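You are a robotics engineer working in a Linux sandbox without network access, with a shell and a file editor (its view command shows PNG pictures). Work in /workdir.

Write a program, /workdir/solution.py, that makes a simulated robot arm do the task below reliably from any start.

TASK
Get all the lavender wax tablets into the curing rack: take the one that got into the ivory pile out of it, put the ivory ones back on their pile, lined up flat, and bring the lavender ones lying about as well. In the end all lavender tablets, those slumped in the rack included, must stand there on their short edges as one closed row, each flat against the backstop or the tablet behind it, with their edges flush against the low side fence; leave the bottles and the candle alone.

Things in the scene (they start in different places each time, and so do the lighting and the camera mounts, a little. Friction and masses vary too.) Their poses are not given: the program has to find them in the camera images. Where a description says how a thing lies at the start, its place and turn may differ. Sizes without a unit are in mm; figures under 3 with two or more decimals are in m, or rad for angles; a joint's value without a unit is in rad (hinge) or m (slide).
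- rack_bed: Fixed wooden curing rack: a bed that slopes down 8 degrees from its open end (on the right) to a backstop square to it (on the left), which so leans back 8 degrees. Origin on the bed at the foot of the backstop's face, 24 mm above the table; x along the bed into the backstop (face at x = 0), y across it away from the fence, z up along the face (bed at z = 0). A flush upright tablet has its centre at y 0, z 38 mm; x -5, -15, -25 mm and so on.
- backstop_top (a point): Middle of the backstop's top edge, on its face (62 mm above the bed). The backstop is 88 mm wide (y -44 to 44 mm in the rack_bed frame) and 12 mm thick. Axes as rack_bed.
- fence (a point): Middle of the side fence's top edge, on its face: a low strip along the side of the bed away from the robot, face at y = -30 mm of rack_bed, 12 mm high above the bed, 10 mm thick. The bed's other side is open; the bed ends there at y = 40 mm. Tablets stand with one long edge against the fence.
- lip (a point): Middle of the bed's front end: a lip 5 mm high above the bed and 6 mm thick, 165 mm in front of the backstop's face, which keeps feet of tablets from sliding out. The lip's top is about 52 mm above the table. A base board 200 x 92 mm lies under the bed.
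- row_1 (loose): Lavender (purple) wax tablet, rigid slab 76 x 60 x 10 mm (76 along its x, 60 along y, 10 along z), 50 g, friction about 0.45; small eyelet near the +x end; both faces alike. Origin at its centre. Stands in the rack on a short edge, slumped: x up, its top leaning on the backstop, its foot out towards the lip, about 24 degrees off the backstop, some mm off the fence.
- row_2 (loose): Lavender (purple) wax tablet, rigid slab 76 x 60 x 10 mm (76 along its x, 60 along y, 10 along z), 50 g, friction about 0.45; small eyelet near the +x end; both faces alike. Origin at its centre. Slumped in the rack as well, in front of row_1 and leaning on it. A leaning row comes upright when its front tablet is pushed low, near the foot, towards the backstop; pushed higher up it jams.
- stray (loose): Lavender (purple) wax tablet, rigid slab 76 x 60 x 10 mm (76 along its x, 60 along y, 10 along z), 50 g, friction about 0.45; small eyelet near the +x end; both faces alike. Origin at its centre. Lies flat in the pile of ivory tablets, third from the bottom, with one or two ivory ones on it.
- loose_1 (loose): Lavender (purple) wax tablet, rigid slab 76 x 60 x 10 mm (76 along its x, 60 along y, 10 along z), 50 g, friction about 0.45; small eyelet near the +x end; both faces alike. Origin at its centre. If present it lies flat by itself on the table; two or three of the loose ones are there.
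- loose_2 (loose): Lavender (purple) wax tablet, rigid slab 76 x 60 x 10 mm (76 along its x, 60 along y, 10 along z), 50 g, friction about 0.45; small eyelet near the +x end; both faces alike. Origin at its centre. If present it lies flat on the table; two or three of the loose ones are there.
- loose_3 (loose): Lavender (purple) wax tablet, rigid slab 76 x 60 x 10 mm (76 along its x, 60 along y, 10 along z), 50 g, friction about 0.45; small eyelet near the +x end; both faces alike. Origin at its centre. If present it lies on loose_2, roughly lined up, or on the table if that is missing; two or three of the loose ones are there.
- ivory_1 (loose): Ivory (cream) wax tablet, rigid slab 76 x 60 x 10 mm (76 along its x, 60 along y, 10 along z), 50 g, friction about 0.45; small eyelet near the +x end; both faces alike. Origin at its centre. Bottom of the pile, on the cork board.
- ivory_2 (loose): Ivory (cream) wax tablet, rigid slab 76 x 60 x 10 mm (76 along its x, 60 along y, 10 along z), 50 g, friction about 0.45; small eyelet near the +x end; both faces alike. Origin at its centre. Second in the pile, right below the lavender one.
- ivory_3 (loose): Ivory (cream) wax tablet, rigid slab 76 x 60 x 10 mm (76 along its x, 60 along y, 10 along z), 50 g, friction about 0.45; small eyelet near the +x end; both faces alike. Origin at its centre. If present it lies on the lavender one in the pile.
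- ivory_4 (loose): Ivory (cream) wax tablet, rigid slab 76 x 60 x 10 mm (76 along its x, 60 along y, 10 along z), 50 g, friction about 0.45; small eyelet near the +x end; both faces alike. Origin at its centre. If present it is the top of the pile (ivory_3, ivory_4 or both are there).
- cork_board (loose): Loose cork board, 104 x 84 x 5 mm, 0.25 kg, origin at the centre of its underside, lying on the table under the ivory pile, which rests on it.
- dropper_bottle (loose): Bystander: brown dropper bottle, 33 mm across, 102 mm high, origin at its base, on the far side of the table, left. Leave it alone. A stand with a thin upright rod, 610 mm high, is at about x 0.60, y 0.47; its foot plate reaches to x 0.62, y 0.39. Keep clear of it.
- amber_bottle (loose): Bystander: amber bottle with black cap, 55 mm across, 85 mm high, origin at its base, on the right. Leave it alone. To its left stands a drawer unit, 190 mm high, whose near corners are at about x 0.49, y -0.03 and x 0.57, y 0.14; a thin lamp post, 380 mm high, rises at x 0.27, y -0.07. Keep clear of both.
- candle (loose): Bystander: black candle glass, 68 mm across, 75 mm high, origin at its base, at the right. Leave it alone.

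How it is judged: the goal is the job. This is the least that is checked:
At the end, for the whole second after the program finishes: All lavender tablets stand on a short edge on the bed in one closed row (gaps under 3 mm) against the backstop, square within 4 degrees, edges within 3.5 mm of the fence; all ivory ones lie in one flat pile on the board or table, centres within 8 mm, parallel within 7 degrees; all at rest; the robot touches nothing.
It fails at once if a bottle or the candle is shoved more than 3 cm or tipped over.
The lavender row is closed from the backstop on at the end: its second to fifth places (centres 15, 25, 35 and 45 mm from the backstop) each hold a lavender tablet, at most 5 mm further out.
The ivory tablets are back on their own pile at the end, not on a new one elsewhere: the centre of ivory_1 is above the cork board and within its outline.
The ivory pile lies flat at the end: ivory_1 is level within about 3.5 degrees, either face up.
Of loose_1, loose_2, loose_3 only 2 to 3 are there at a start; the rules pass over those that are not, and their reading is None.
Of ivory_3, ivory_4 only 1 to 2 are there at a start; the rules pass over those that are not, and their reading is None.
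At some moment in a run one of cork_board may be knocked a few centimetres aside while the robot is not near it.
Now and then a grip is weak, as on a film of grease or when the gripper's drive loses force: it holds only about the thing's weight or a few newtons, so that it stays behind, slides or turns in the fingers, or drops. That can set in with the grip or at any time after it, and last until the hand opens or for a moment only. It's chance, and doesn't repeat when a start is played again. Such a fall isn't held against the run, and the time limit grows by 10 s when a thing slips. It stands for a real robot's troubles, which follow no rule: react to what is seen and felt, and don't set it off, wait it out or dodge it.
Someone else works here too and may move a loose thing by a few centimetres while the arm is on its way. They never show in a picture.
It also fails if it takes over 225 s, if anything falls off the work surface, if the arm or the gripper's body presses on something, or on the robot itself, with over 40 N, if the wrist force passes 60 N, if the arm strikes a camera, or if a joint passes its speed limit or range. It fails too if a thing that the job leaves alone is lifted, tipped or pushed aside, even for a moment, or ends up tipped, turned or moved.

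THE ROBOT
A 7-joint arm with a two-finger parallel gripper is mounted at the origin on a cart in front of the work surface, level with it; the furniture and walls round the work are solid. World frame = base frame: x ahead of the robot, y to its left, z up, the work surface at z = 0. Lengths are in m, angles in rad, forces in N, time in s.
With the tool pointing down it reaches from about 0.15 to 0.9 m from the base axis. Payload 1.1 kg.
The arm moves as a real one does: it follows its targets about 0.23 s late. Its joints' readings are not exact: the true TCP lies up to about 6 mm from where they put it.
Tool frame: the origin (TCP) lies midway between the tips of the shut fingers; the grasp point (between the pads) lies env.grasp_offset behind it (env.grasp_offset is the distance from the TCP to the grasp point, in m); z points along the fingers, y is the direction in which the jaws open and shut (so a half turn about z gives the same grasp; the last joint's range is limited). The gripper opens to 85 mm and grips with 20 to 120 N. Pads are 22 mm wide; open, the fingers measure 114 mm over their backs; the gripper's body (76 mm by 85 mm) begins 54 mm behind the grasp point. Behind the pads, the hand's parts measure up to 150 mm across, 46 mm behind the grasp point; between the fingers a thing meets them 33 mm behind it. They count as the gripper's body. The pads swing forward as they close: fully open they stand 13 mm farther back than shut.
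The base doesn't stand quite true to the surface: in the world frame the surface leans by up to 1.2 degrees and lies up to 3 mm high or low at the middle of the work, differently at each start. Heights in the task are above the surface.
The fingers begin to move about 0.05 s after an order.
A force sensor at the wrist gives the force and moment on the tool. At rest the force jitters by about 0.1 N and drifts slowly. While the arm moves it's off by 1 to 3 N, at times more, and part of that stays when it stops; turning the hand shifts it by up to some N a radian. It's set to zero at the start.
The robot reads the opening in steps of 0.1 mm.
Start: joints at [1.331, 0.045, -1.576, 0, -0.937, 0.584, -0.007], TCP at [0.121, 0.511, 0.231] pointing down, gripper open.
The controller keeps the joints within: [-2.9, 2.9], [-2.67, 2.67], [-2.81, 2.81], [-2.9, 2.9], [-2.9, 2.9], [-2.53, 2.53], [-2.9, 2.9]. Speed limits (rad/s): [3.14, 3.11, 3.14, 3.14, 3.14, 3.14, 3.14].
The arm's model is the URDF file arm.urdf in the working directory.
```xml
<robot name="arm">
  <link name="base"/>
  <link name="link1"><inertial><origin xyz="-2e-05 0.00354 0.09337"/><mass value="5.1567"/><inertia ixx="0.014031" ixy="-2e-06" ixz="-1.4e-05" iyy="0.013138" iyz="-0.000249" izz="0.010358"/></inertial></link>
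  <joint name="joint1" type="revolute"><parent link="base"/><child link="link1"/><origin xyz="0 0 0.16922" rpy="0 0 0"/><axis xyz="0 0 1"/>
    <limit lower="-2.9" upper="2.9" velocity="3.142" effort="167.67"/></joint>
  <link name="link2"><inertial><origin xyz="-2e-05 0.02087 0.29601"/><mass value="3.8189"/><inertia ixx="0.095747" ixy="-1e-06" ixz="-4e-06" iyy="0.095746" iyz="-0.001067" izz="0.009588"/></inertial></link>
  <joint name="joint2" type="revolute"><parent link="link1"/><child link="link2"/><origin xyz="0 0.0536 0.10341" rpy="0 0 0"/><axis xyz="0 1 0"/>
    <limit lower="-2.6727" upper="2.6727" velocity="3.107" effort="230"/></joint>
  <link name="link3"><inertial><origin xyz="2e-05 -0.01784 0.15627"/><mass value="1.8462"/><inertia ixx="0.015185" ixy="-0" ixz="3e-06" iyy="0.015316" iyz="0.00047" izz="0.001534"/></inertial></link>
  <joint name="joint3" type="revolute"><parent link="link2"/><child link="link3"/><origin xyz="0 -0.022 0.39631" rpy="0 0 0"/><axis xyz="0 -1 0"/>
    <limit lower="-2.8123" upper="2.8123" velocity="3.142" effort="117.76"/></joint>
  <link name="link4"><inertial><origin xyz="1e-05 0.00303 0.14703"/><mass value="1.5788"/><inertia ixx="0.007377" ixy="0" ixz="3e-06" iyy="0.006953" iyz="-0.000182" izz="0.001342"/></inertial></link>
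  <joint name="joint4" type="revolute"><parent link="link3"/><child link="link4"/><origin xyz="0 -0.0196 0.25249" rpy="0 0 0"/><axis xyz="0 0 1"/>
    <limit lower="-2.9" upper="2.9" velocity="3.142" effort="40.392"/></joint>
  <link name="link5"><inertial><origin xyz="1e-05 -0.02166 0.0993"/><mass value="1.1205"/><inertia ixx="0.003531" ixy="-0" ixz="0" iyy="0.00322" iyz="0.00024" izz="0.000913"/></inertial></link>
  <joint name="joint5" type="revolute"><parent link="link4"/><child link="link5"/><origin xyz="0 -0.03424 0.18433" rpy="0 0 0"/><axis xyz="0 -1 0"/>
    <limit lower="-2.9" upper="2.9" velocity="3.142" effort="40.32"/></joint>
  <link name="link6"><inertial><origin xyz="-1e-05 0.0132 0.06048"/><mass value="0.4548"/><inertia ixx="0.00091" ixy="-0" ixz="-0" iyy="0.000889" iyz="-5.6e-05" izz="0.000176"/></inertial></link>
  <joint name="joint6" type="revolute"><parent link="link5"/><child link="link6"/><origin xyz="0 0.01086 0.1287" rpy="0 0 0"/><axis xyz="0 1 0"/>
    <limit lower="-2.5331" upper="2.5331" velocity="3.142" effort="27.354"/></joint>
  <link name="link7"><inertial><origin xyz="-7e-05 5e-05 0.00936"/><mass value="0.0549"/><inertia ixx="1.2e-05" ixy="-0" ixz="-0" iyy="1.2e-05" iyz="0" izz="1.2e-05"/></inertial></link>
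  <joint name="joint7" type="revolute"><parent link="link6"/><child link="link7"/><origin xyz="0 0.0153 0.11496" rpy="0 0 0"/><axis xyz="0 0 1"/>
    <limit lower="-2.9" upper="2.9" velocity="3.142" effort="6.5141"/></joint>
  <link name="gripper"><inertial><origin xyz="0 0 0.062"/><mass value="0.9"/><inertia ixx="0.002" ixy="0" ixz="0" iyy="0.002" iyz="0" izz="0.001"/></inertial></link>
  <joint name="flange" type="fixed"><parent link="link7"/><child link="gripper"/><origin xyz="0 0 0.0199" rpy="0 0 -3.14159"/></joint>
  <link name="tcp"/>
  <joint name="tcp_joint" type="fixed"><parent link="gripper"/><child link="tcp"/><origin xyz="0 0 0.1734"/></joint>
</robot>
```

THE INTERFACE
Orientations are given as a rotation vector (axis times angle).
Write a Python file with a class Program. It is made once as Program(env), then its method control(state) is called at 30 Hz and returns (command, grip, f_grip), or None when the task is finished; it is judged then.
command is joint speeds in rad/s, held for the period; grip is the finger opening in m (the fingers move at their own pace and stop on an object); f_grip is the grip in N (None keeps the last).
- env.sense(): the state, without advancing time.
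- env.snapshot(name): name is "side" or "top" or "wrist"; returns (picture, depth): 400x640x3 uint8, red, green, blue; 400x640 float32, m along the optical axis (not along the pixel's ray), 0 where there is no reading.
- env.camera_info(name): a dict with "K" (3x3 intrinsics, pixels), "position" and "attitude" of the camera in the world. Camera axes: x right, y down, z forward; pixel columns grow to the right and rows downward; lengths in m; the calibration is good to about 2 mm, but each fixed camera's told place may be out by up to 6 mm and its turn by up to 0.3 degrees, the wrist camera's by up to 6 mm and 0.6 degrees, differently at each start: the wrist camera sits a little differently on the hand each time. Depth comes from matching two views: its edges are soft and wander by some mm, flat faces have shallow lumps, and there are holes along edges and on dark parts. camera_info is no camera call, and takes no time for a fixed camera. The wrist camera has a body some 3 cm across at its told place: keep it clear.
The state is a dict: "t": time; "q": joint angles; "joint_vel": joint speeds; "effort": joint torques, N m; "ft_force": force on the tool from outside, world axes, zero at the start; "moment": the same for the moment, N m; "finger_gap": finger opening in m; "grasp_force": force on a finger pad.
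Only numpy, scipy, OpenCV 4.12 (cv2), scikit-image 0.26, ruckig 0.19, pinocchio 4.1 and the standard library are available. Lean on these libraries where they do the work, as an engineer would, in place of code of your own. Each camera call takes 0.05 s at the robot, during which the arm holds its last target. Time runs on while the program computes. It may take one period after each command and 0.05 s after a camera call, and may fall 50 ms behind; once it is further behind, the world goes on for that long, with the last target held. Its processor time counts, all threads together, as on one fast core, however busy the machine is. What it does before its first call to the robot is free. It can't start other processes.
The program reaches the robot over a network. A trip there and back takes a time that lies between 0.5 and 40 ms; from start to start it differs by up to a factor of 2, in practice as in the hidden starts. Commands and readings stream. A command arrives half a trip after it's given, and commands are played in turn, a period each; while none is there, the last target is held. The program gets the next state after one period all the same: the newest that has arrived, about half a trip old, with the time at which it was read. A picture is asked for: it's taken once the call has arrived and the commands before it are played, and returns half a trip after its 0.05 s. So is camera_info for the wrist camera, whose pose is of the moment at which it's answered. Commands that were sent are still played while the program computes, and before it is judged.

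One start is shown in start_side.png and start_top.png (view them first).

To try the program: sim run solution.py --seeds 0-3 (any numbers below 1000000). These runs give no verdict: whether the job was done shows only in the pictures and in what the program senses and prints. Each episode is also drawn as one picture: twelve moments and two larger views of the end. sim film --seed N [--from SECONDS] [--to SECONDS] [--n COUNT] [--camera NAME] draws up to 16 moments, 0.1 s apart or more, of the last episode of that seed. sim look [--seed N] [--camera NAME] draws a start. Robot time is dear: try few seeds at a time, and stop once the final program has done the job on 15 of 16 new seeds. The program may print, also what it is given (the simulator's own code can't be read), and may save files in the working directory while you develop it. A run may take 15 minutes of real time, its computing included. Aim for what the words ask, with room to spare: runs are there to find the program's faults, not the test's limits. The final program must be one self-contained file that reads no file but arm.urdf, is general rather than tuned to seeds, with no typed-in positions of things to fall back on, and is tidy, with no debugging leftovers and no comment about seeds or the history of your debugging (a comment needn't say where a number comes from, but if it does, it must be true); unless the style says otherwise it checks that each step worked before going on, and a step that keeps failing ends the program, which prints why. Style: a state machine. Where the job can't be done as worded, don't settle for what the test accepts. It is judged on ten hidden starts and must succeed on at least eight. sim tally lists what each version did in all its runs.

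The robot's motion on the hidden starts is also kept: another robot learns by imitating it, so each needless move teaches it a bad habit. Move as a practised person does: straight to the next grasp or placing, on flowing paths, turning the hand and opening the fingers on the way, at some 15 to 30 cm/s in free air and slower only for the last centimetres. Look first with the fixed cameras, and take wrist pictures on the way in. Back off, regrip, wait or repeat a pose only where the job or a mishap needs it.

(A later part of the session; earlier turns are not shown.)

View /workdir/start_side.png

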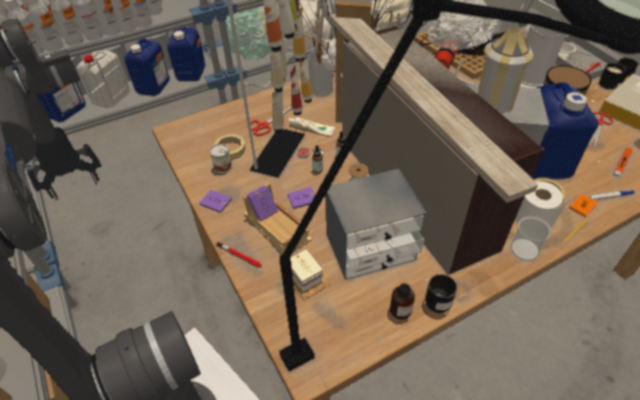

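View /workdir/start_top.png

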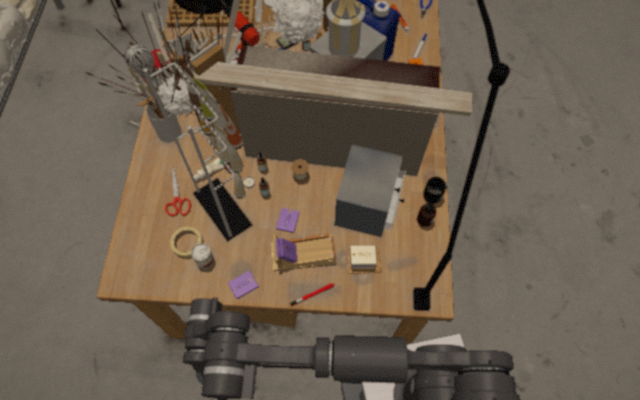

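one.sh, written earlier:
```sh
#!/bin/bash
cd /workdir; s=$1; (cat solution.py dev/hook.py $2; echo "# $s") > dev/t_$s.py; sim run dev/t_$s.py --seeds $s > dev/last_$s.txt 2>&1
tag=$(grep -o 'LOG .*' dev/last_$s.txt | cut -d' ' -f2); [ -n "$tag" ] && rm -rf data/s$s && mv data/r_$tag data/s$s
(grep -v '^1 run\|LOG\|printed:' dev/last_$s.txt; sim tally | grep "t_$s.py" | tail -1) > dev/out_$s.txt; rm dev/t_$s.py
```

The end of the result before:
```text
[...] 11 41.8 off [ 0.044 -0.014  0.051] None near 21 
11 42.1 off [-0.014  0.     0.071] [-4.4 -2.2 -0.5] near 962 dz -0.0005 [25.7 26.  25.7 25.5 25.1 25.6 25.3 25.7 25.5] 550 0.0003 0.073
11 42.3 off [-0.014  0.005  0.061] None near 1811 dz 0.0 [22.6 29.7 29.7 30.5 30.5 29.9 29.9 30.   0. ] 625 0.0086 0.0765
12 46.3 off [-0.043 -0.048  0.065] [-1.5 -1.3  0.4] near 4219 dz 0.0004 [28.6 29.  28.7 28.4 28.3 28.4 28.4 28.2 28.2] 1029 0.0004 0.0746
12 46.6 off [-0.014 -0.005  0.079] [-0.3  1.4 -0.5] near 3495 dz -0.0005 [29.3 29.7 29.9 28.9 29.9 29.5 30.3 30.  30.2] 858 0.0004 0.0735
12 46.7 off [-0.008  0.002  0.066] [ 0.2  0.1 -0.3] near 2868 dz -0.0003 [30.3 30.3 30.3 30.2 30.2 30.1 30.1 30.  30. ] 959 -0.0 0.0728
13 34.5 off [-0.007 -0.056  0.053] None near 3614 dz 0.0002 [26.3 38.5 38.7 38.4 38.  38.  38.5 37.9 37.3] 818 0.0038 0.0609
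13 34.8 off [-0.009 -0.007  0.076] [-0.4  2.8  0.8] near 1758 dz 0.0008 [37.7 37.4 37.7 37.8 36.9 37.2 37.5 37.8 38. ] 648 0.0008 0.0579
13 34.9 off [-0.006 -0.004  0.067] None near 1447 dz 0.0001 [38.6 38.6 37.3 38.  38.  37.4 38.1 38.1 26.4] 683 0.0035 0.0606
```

```bash
cd /workdir && PYTHONPATH=dev python - <<'P'
from ed import Ed
e=Ed()
e.between('def refit_by_end(','def rough_faces(','''def refit_by_end(view, face, width):
    """Correct a level ivory face from its +x edge alone, which is width long and shows past the load.

    Returns None if that edge is not seen from corner to corner.
    """
    reach = (LENGTH + WIDTH - width) / 2
    v, u = np.nonzero(view.maybe_ivory & view.within(face[:3, 3], 0.07))
    x, y, z = apply(inv(face), view.points[v, u]).T
    near = (np.abs(x - reach + 0.005) < 0.02) & (np.abs(y) < width / 2 + 0.015) & (np.abs(z) < 0.005)
    if near.sum() < 400:
        return None
    face = face @ pose(np.median(z[near]) * UP)
    flat = np.zeros(view.depth.shape, np.uint8)
    flat[v, u] = near & (np.abs(z - np.median(z[near])) < 0.0018)
    v, u = np.nonzero(without_specks(flat))
    if len(v) < 300:
        return None
    x, y = view.on_plane(u, v, face).T
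    lanes = np.linspace(*np.percentile(y, [8, 92]), 11)
    slope, offset, _, _ = theilslopes([x[np.abs(y - lane) < 0.002].max(initial=0) for lane in lanes], lanes)
    edge = pose([offset, 0, 0], -np.arctan(slope) * UP)
    x, y, _ = apply(inv(edge), np.column_stack([x, y, 0 * x])).T
    y = y[(x > -0.007) & (x < -0.001)]
    if len(y) < 200 or x.max() > 0.003 or not -0.003 < width - np.ptp(y) < 0.006:
        return None
    blur = (width - np.ptp(y)) / 2          # soft depth edges take this much off each side
    return face @ edge @ pose([blur - reach, (y.min() + y.max()) / 2, 0])


''')
e.rep('''def bounding_face(''','''def without_specks(mask):
    """A mask with its pinholes filled and its specks and thin streaks removed."""
    kernel = np.ones((3, 3), np.uint8)
    filled = cv2.morphologyEx(mask.astype(np.uint8), cv2.MORPH_CLOSE, kernel)
    return cv2.morphologyEx(filled, cv2.MORPH_OPEN, kernel, iterations=2)


def bounding_face(''')
e.rep('''    kernel = np.ones((3, 3), np.uint8)
    for window, patch in patches(mask, 700):''','''    for window, patch in patches(mask, 700):''')
e.rep('''            flat = cv2.morphologyEx(np.pad(flat, 3).astype(np.uint8), cv2.MORPH_CLOSE, kernel)
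            flat = cv2.morphologyEx(flat, cv2.MORPH_OPEN, kernel, iterations=2)
''','''            flat = without_specks(np.pad(flat, 3))
''')
e.rep('''    def level(self):''','''    def within(self, centre, reach):
        """The pixels whose points lie in a box round centre."""
        return self.valid & (cv2.inRange(self.points, centre - reach, centre + reach) > 0)

    def level(self):''')
e.rep('''from scipy.spatial import cKDTree
''','''from scipy.spatial import cKDTree
from scipy.stats import theilslopes
''')
e.rep('''(cv2.inRange(view.points, view.tcp[:3, 3] - 0.06, view.tcp[:3, 3] + 0.06) > 0)''','''view.within(view.tcp[:3, 3], 0.06)''')
e.rep('''        near = cv2.inRange(view.points, pile.face[:3, 3] - [0.11, 0.11, 0.012], pile.face[:3, 3] + [0.11, 0.11, 0.012]) > 0
        near &= view.pale & view.valid & (np''','''        near = view.pale & view.within(pile.face[:3, 3], 0.11) & (np''')
e.rep('''        mask = np.zeros(view.depth.shape, np.uint8)
        for xy, reach, top in places:
            mask |= cv2.inRange(view.points, np.r_[xy - reach, -0.005], np.r_[xy + reach, top])
        mask = (mask > 0) & view.maybe_ivory & view.valid
''','''        mask = view.maybe_ivory & np.any([view.within(np.r_[xy, top / 2], np.r_[reach, reach, top / 2 + 0.003])
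                                          for xy, reach, top in places], axis=0)
''')
e.save()
P
sed -i 's/;dbg(v,f,w)/;print(None if r is None else round(np.degrees(S.pin.log3((S.inv(f)@r)[:3,:3])[2]),1))/' dev/rbe.py; OMP_NUM_THREADS=1 python dev/rbe.py 0 1 2 3 10 11 12 13
```

```text
0 59.4 off [-0.078 -0.006  0.072] [-0.   0.4 -0.1] -0.3
0 59.7 off [-0.021 -0.003  0.077] [-0.5  0.5 -0.4] 1.1
0 59.8 off [-0.005 -0.002  0.062] [ 1.7 -1.3 -0. ] 1.4
0 64.8 off [-0.066 -0.017  0.061] [ 0.1 -0.2 -0. ] 0.1
0 65.0 off [-0.018 -0.003  0.078] [-0.3  0.6 -1.1] -0.0
0 65.2 off [-0.007  0.001  0.065] [-0.1  0.5 -1.2] -0.1
1 38.2 off [-0.012 -0.052  0.1  ] [0.5 1.5 0. ] 0.0
1 38.5 off [ 0.002 -0.011  0.097] [ 1.  -0.  -0.1] 1.6
1 38.6 off [ 0.003 -0.003  0.073] [ 1.   0.9 -1.6] -1.1
2 41.5 off [-0.086 -0.047  0.059] [-0.6 -0.  -0.1] 0.1
2 42.4 off [-0.016 -0.002  0.086] [ 0.2  1.4 -0.4] -1.4
2 42.5 off [-0.007  0.002  0.072] [1.7 0.2 0.2] 1.2
3 40.0 off [-0.046  0.081  0.031] None None
3 40.2 off [-0.021  0.038  0.042] None None
3 40.3 off [-0.011  0.013  0.044] None None
3 48.2 off [0.041 0.03  0.094] None None
3 48.5 off [0.01  0.005 0.082] [-0.6 -2.3  1.8] -1.1
3 48.7 off [0.004 0.001 0.062] [ 1.5 -1.5  0.2] 1.5
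10 37.3 off [ 0.022 -0.049  0.066] None None
10 37.6 off [-0.006 -0.003  0.088] [-1.2  1.6  0.1] 0.5
10 37.7 off [-0.007  0.003  0.079] [-1.2  1.6  0.1] 0.6
10 39.4 off [-0.053 -0.     0.122] [ 0.5  0.  -0.3] 0.2
10 39.6 off [-0.018  0.002  0.095] [1.2 0.  0.1] -0.6
10 39.8 off [-0.006  0.003  0.074] [ 1.4 -0.8 -0.1] 1.0
11 41.8 off [ 0.044 -0.014  0.051] None None
11 42.1 off [-0.014  0.     0.071] [-2.9 -2.2 -0.5] -0.2
11 42.3 off [-0.014  0.005  0.061] [1.7 0.2 0. ] -0.3
12 46.3 off [-0.043 -0.048  0.065] [-0.9 -1.   0.4] 0.5
12 46.6 off [-0.014 -0.005  0.079] [ 1.6  1.4 -0.5] -0.7
12 46.7 off [-0.008  0.002  0.066] [ 1.7  0.1 -0.3] 0.3
13 34.5 off [-0.007 -0.056  0.053] [1.2 0.4 0.2] 1.0
13 34.8 off [-0.009 -0.007  0.076] [0.6 2.8 0.8] -0.3
13 34.9 off [-0.006 -0.004  0.067] [ 1.9 -0.7  0.1] 0.7
```

```bash
cd /workdir && cat > dev/inj.py <<'E'

_P2=Program
class Program(_P2):
    todo=list(PLAN);until=-1;togo=9
    def follow(s,path,*a,**k):
        s.goal=s.arm.tcp(path[-1]);s.t0=s.now
        return (yield from super().follow(path,*a,**k))
    def inject(s,st,r):
        if s.todo and s.load and s.name==s.todo[0][0] and s.now>s.t0+.5 and s.now>s.until+1 and apart(s.tcp(),s.goal)[0]<s.todo[0][1]:
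            n,d,dur=s.todo.pop(0);s.until=s.now+dur;s.dur=dur;s.g=st['finger_gap']
            print('   INJECT',n,d,dur,round(s.now,1),'tcp in rack',(inv(s.scene.rack)@s.tcp())[:3,3].round(3))
        if s.now<s.until: return r[0],(s.g+.008 if s.dur>.2 else s.g+.0028),r[2]
        return r
E
mk(){ (echo "PLAN=$2"; cat dev/inj.py) > dev/x_$1.py; }
mk 14 "[('stand',.06,.3),('lay_aside',.06,.3)]"
mk 15 "[('stand',.14,.3),('restack',.04,.3)]"
mk 16 "[('stand',.025,.3),('restack',.09,.3)]"
mk 17 "[('stand',.10,.3),('stand',.2,.1)]"
cat > dev/inj.sh <<'E'
#!/bin/bash
cd /workdir; printf '%s\n' "$@" | xargs -P 3 -I{} dev/one.sh {} dev/x_{}.py; for s in "$@"; do cat dev/out_$s.txt; done
E
chmod +x dev/inj.sh; dev/inj.sh 14 15 16 17
```

```text
seed 14: ran (52.99 s, 0.82 s of it while the program computed)
  peaks (forces smoothed over 0.04 s; joint_speed as a share of its limit): {'wrist_N': 18.18, 'joint_speed': 0.67}; upsets: ['cork_board knocked at 17.3 s']
          row front [-19.8  -0.1  38. ] tilt 0.5
       6.7 s  2 tablets stand in the row
       9.5 s  holding 1 lavender
       INJECT stand 0.06 0.3 11.1 tcp in rack [-0.056 -0.     0.075]
      11.4 s  stand: the tablet slipped out of the hand
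          row front [-37.8   3.1  39.3] tilt 12.1
          row front [-30.1   0.1  38. ] tilt 0.2
      17.7 s  3 tablets stand in the row
      20.5 s  holding 1 lavender
          row front [-39.7   1.3  38.1] tilt 0.3
      23.4 s  4 tablets stand in the row
      26.1 s  holding 1 lavender
       INJECT lay_aside 0.06 0.3 26.6 tcp in rack [-0.111 -0.155 -0.009]
      27.0 s  lay_aside: the tablet slipped out of the hand
      28.7 s  holding 1 lavender
          row front [-49.6   0.8  38. ] tilt 0.0
      31.6 s  5 tablets stand in the row
      33.2 s  pick: the tablet lies elsewhere
      34.9 s  holding 2 ivory
      41.3 s  holding 1 lavender
          row front [-59.7   0.9  38. ] tilt 0.2
      44.4 s  6 tablets stand in the row
      47.2 s  holding 2 ivory
      50.5 s  4 tablets lie on the pile
      51.5 s  done: 6 lavender tablets in the row, 4 ivory ones on the pile
seed 14 drawn, picture: /workdir/pics/film_45_14.png
version 14, dev/t_14.py: 1 runs, on seeds 14; peak wrist force 18 N, highest fall 21 mm, largest shift of a thing to be left alone 11 mm
seed 15: ran (57.94 s, 1.27 s of it while the program computed)
  peaks (forces smoothed over 0.04 s; joint_speed as a share of its limit): {'wrist_N': 26.58, 'joint_speed': 0.61}; upsets: ['cork_board knocked at 25.3 s']
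          row front [-20.2  -0.2  38. ] tilt 0.1
       6.6 s  2 tablets stand in the row
       9.8 s  holding 1 lavender
       INJECT stand 0.14 0.3 10.3 tcp in rack [0.102 0.033 0.017]
      10.6 s  stand: the tablet slipped out of the hand
          row front [-20.6   1.4  38. ] tilt 0.2
      14.3 s  holding 1 lavender
          row front [-30.1   0.   38. ] tilt 0.2
      17.4 s  3 tablets stand in the row
      20.1 s  holding 1 lavender
          row front [-41.    1.3  38.1] tilt 0.3
      22.8 s  4 tablets stand in the row
      25.6 s  holding 1 lavender
          row front [-50.5   2.3  38. ] tilt 0.2
      28.4 s  check_row: the row is not closed and flush
          row front [-49.6   0.1  38. ] tilt 0.1
      32.7 s  5 tablets stand in the row
      34.3 s  pick: the tablet lies elsewhere
      35.8 s  holding 1 ivory
      42.1 s  holding 1 lavender
      46.5 s  holding 1 lavender
          row front [-60.    1.2  38.1] tilt 0.3
      49.4 s  6 tablets stand in the row
      52.3 s  holding 1 ivory
       INJECT restack 0.04 0.3 54.1 tcp in rack [-0.293  0.018 -0.003]
      54.4 s  restack: the tablet slipped out of the hand
      54.8 s  pick: no clear grasp
          row front [-60.1   1.1  38. ] tilt 0.5
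      56.4 s  done: 6 lavender tablets in the row, 3 ivory ones on the pile
seed 15 drawn, picture: /workdir/pics/film_46_15.png
version 16, dev/t_15.py: 1 runs, on seeds 15; peak wrist force 27 N, highest fall 17 mm, largest shift of a thing to be left alone 26 mm
seed 16: ran (43.56 s, 0.62 s of it while the program computed)
  peaks (forces smoothed over 0.04 s; joint_speed as a share of its limit): {'wrist_N': 17.26, 'joint_speed': 0.61}
          row front [-20.5   0.4  38. ] tilt 0.7
       7.0 s  2 tablets stand in the row
      10.5 s  holding 1 lavender
       INJECT stand 0.025 0.3 12.5 tcp in rack [-0.044  0.005  0.038]
      12.8 s  stand: the tablet slipped out of the hand
          row front [-34.9   5.3  39. ] tilt 7.7
          row front [-30.3   0.1  38. ] tilt 0.6
      19.0 s  3 tablets stand in the row
      22.1 s  holding 1 lavender
      25.7 s  the row was not felt
          row front [-40.4   0.4  38.1] tilt 0.4
      25.8 s  4 tablets stand in the row
      28.5 s  holding 2 ivory
      34.4 s  holding 1 lavender
          row front [-49.9   0.4  38. ] tilt 0.3
      37.2 s  5 tablets stand in the row
      40.0 s  holding 2 ivory
       INJECT restack 0.09 0.3 41.4 tcp in rack [-0.237  0.051  0.041]
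      41.6 s  restack: the tablet slipped out of the hand
      42.0 s  done: 5 lavender tablets in the row, 4 ivory ones on the pile
seed 16 drawn, picture: /workdir/pics/film_47_16.png
version 15, dev/t_16.py: 1 runs, on seeds 16; peak wrist force 17 N, highest fall 57 mm, largest shift of a thing to be left alone 0 mm
seed 17: ran (66.91 s, 1.11 s of it while the program computed)
  peaks (forces smoothed over 0.04 s; joint_speed as a share of its limit): {'wrist_N': 59.8, 'joint_speed': 0.61}; upsets: ['cork_board knocked at 18.3 s']
          row front [-19.9  -0.2  38. ] tilt 0.0
       6.8 s  2 tablets stand in the row
       9.8 s  holding 1 lavender
       INJECT stand 0.1 0.3 11.1 tcp in rack [-0.03  -0.016  0.124]
      11.3 s  stand: the tablet slipped out of the hand
      13.7 s  pick: the tablet is not in view
      16.5 s  pick: the tablet is not in view
      19.6 s  pick: the tablet is not in view
      23.6 s  holding 1 lavender
       INJECT stand 0.2 0.1 24.1 tcp in rack [ 0.011 -0.144  0.015]
      24.5 s  stand: the tablet slipped out of the hand
      28.2 s  holding 1 lavender
      32.3 s  holding 1 lavender
      34.2 s  stand: the hand met something
      36.0 s  stand: the hand met something
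      41.3 s  holding 1 lavender
      43.3 s  stand: the hand met something
      48.6 s  holding 1 lavender
      50.8 s  stand: the hand met something
      56.0 s  holding 1 lavender
      58.1 s  stand: the hand met something
      63.4 s  holding 1 lavender
      65.6 s  giving up in stand: the hand met something
seed 17 drawn, picture: /workdir/pics/film_48_17.png
version 17, dev/t_17.py: 1 runs, on seeds 17; peak wrist force 60 N, highest fall 51 mm, largest shift of a thing to be left alone 17 mm
```

View /workdir/pics/film_48_17.png

View /workdir/pics/film_47_16.png

View /workdir/pics/film_46_15.png

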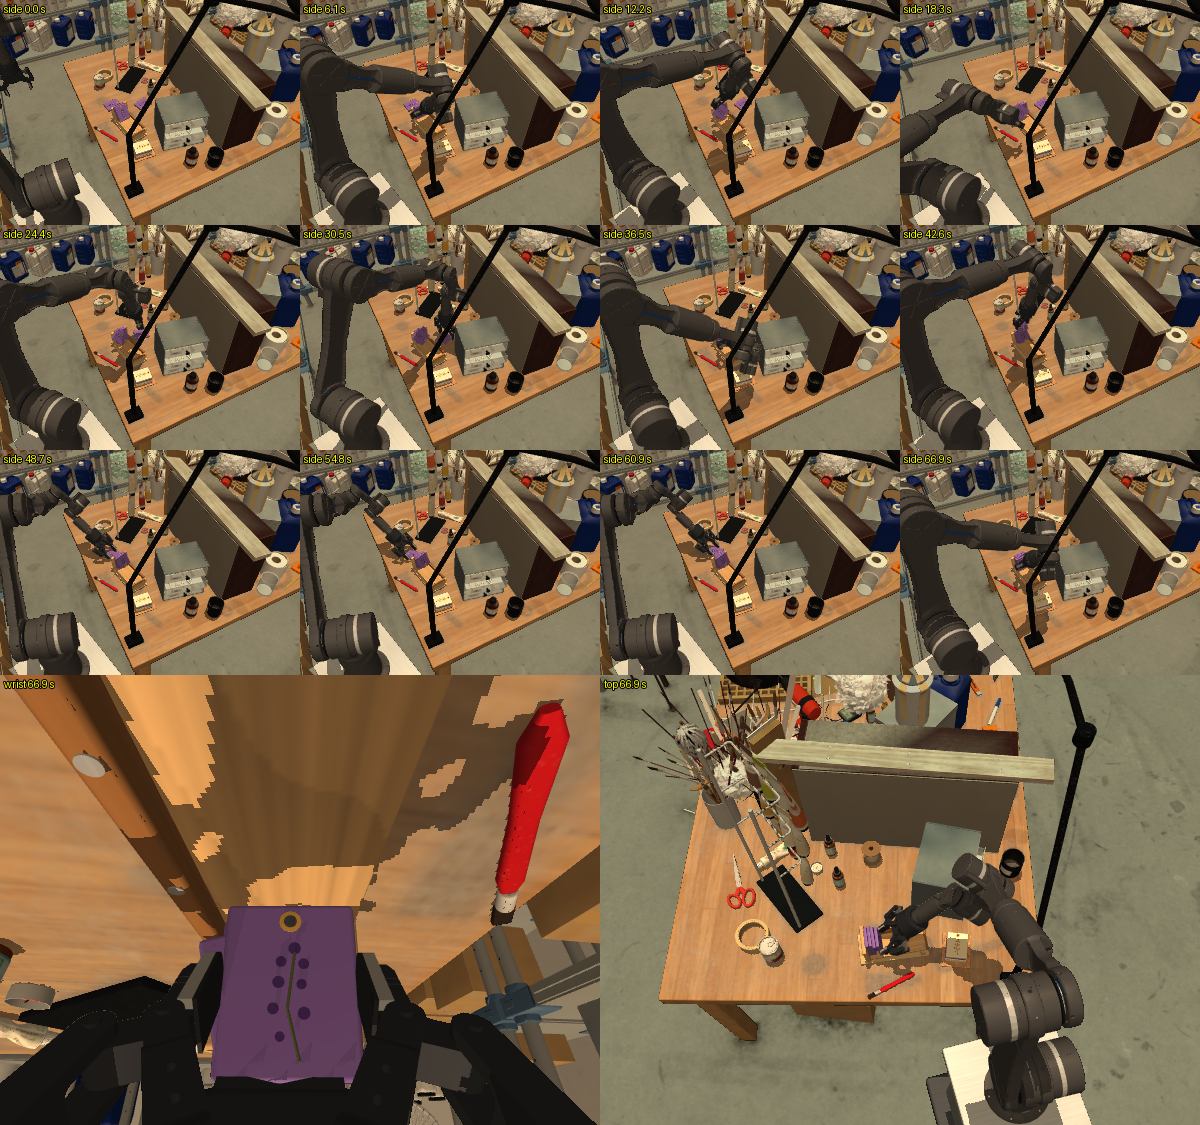

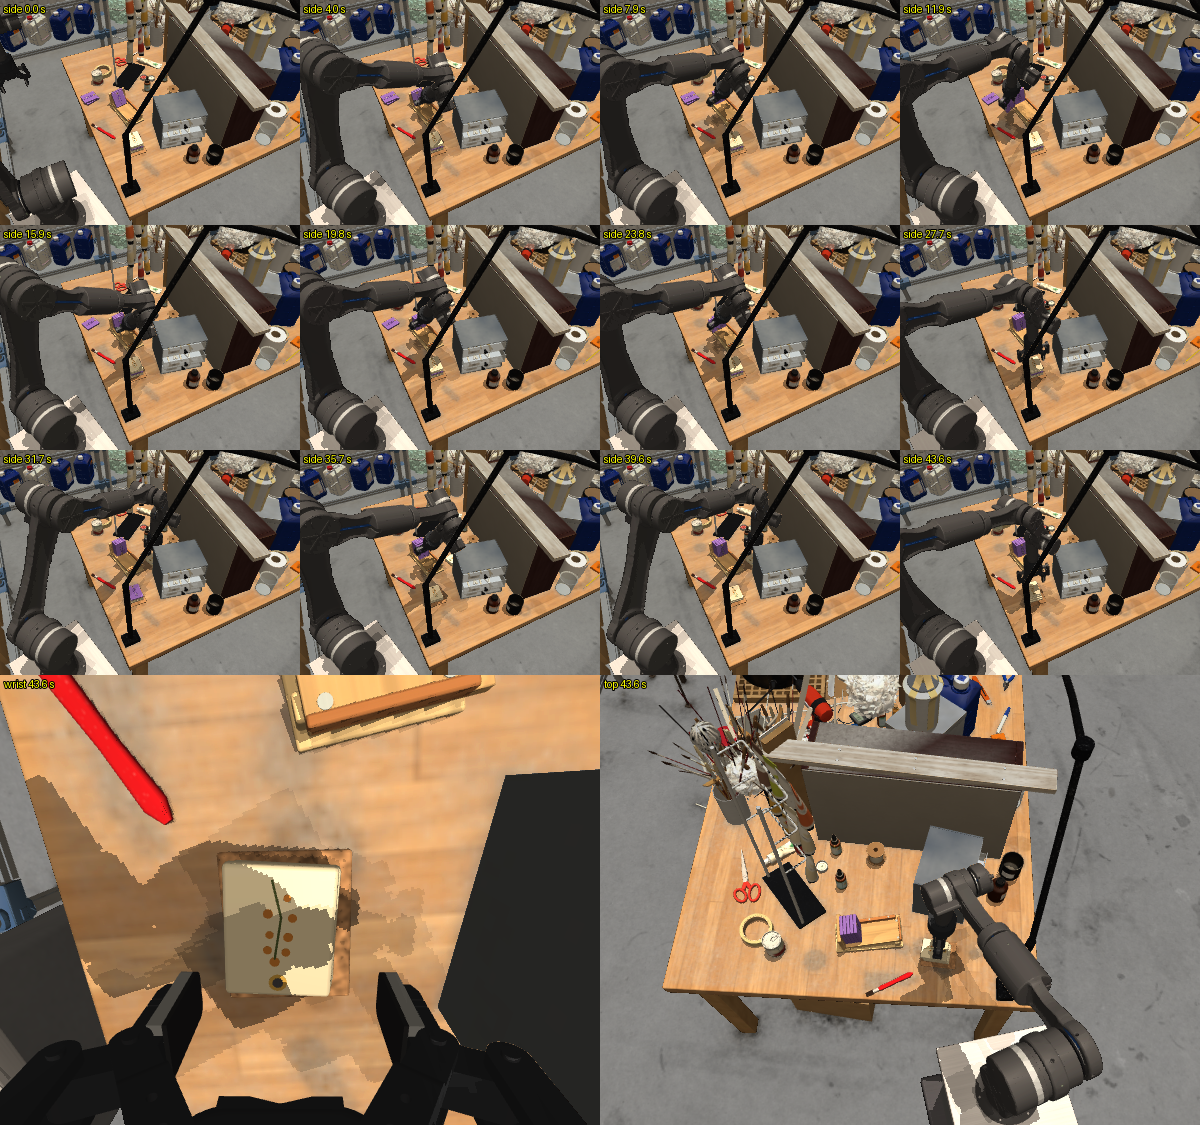

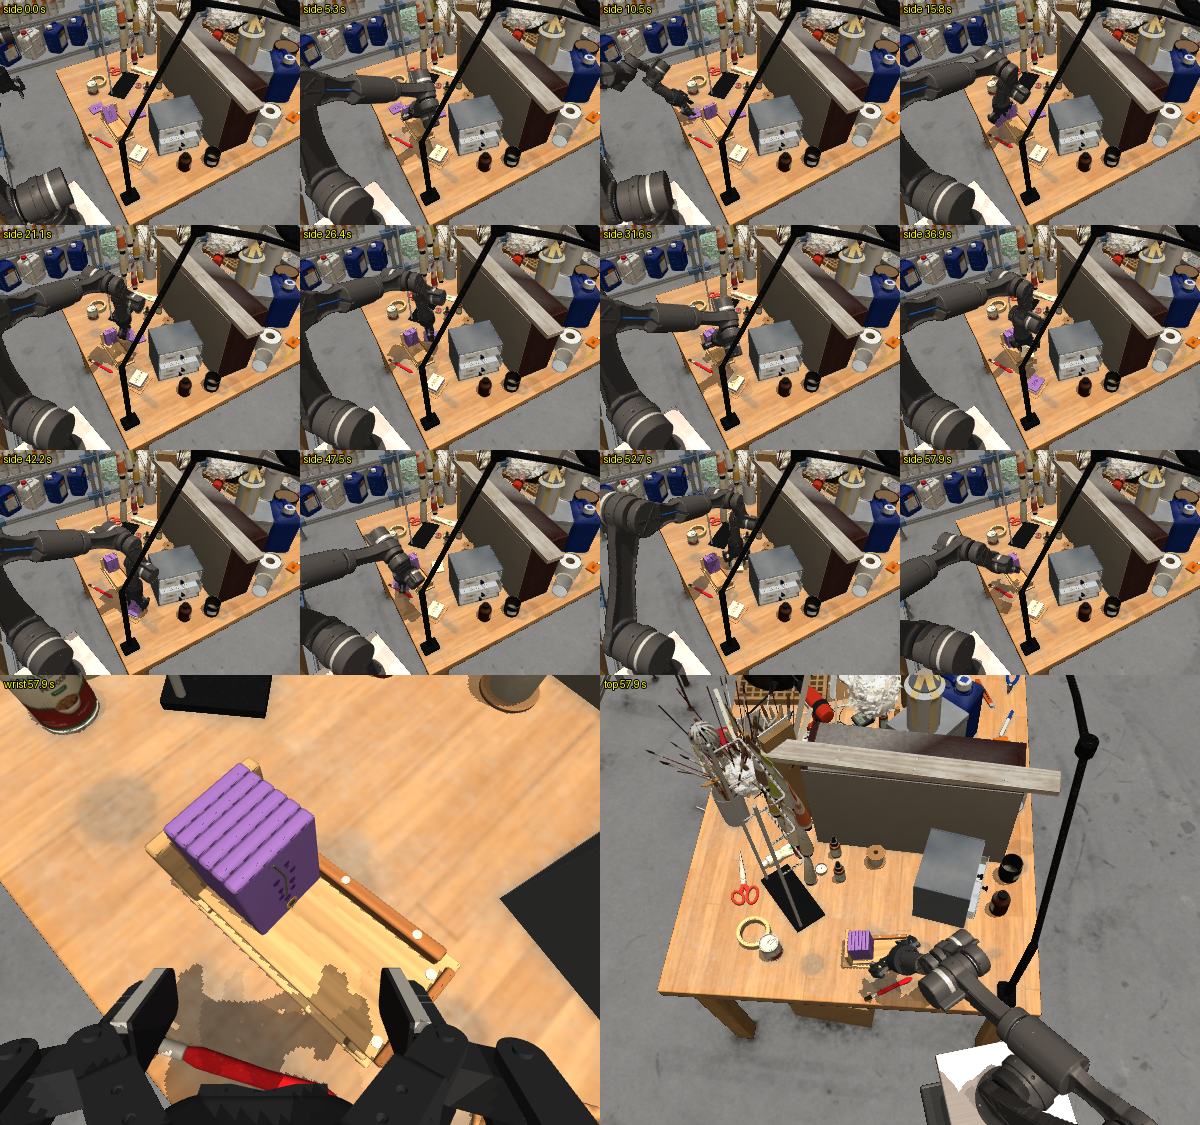

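```bash
cd /workdir && python dev/lg.py 17 11.2 21.5 p; cp pics/a.png pics/b.png;  python dev/lg.py 15 53.5 57 p
```

View /workdir/pics/b.png

View /workdir/pics/a.png

```text
11.7 recover [478.1 285.2  24.6] [83.2  8.2  0.7] [([622.0, 281.6, 9.2], 1.7, 9.8)] False
12.8 search [479.8 288.2  25. ] [82.7  7.8  0.2] [([622.7, 284.0, 10.3], 1.4, 10.0)] False
13.3 pick [479.8 288.2  25. ] [82.7  7.8  0.2] [([623.7, 284.9, 10.5], 1.5, 9.9)] False
13.5 pick [479.8 288.2  25. ] [82.7  7.8  0.2] [([622.8, 284.2, 10.7], 1.9, 10.0)] False
15.3 search [480.6 285.5  27.4] [82.7  7.8 -0.1] [] False
16.0 pick [480.6 285.5  27.4] [82.7  7.8 -0.1] [] False
16.2 pick [480.6 285.5  27.4] [82.7  7.8 -0.1] [([624.2, 284.7, 12.9], 1.1, 10.0)] False
17.8 search [480.5 286.   27.4] [82.9  7.7 -0. ] [] False
18.7 pick [480.5 286.   27.4] [82.9  7.7 -0. ] [([623.4, 282.7, 11.4], 1.2, 9.9)] False
19.2 pick [480.5 286.   27.4] [82.9  7.7 -0. ] [([623.2, 282.8, 9.0], 0.7, 10.0)] False
19.4 pick [480.5 286.   27.4] [82.9  7.7 -0. ] [([623.0, 283.3, 10.4], 1.4, 10.0)] False
21.3 search [481.  286.3  25.4] [82.9  8.2 -0.3] [] False
53.7 restack [482.7 327.3  23.1] [77.5  7.8  0.6] [] (array([ -0.2,   0. , -13.3]), 0.1)
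53.9 restack [482.7 327.3  23.1] [77.5  7.8  0.6] [] (array([  0.1,   0. , -13.4]), 0.1)
54.0 restack [482.7 327.3  23.1] [77.5  7.8  0.6] [] (array([  0.1,   0. , -13.4]), 0.1)
54.8 recover [482.7 327.3  23.1] [77.5  7.8  0.6] [([400.0, 48.2, 35.9], 20.5, 34.9)] False
56.4 search [482.2 329.8  24.9] [77.9  8.1  0.7] [] False
56.4 finish [482.2 329.8  24.9] [77.9  8.1  0.7] [] False
```

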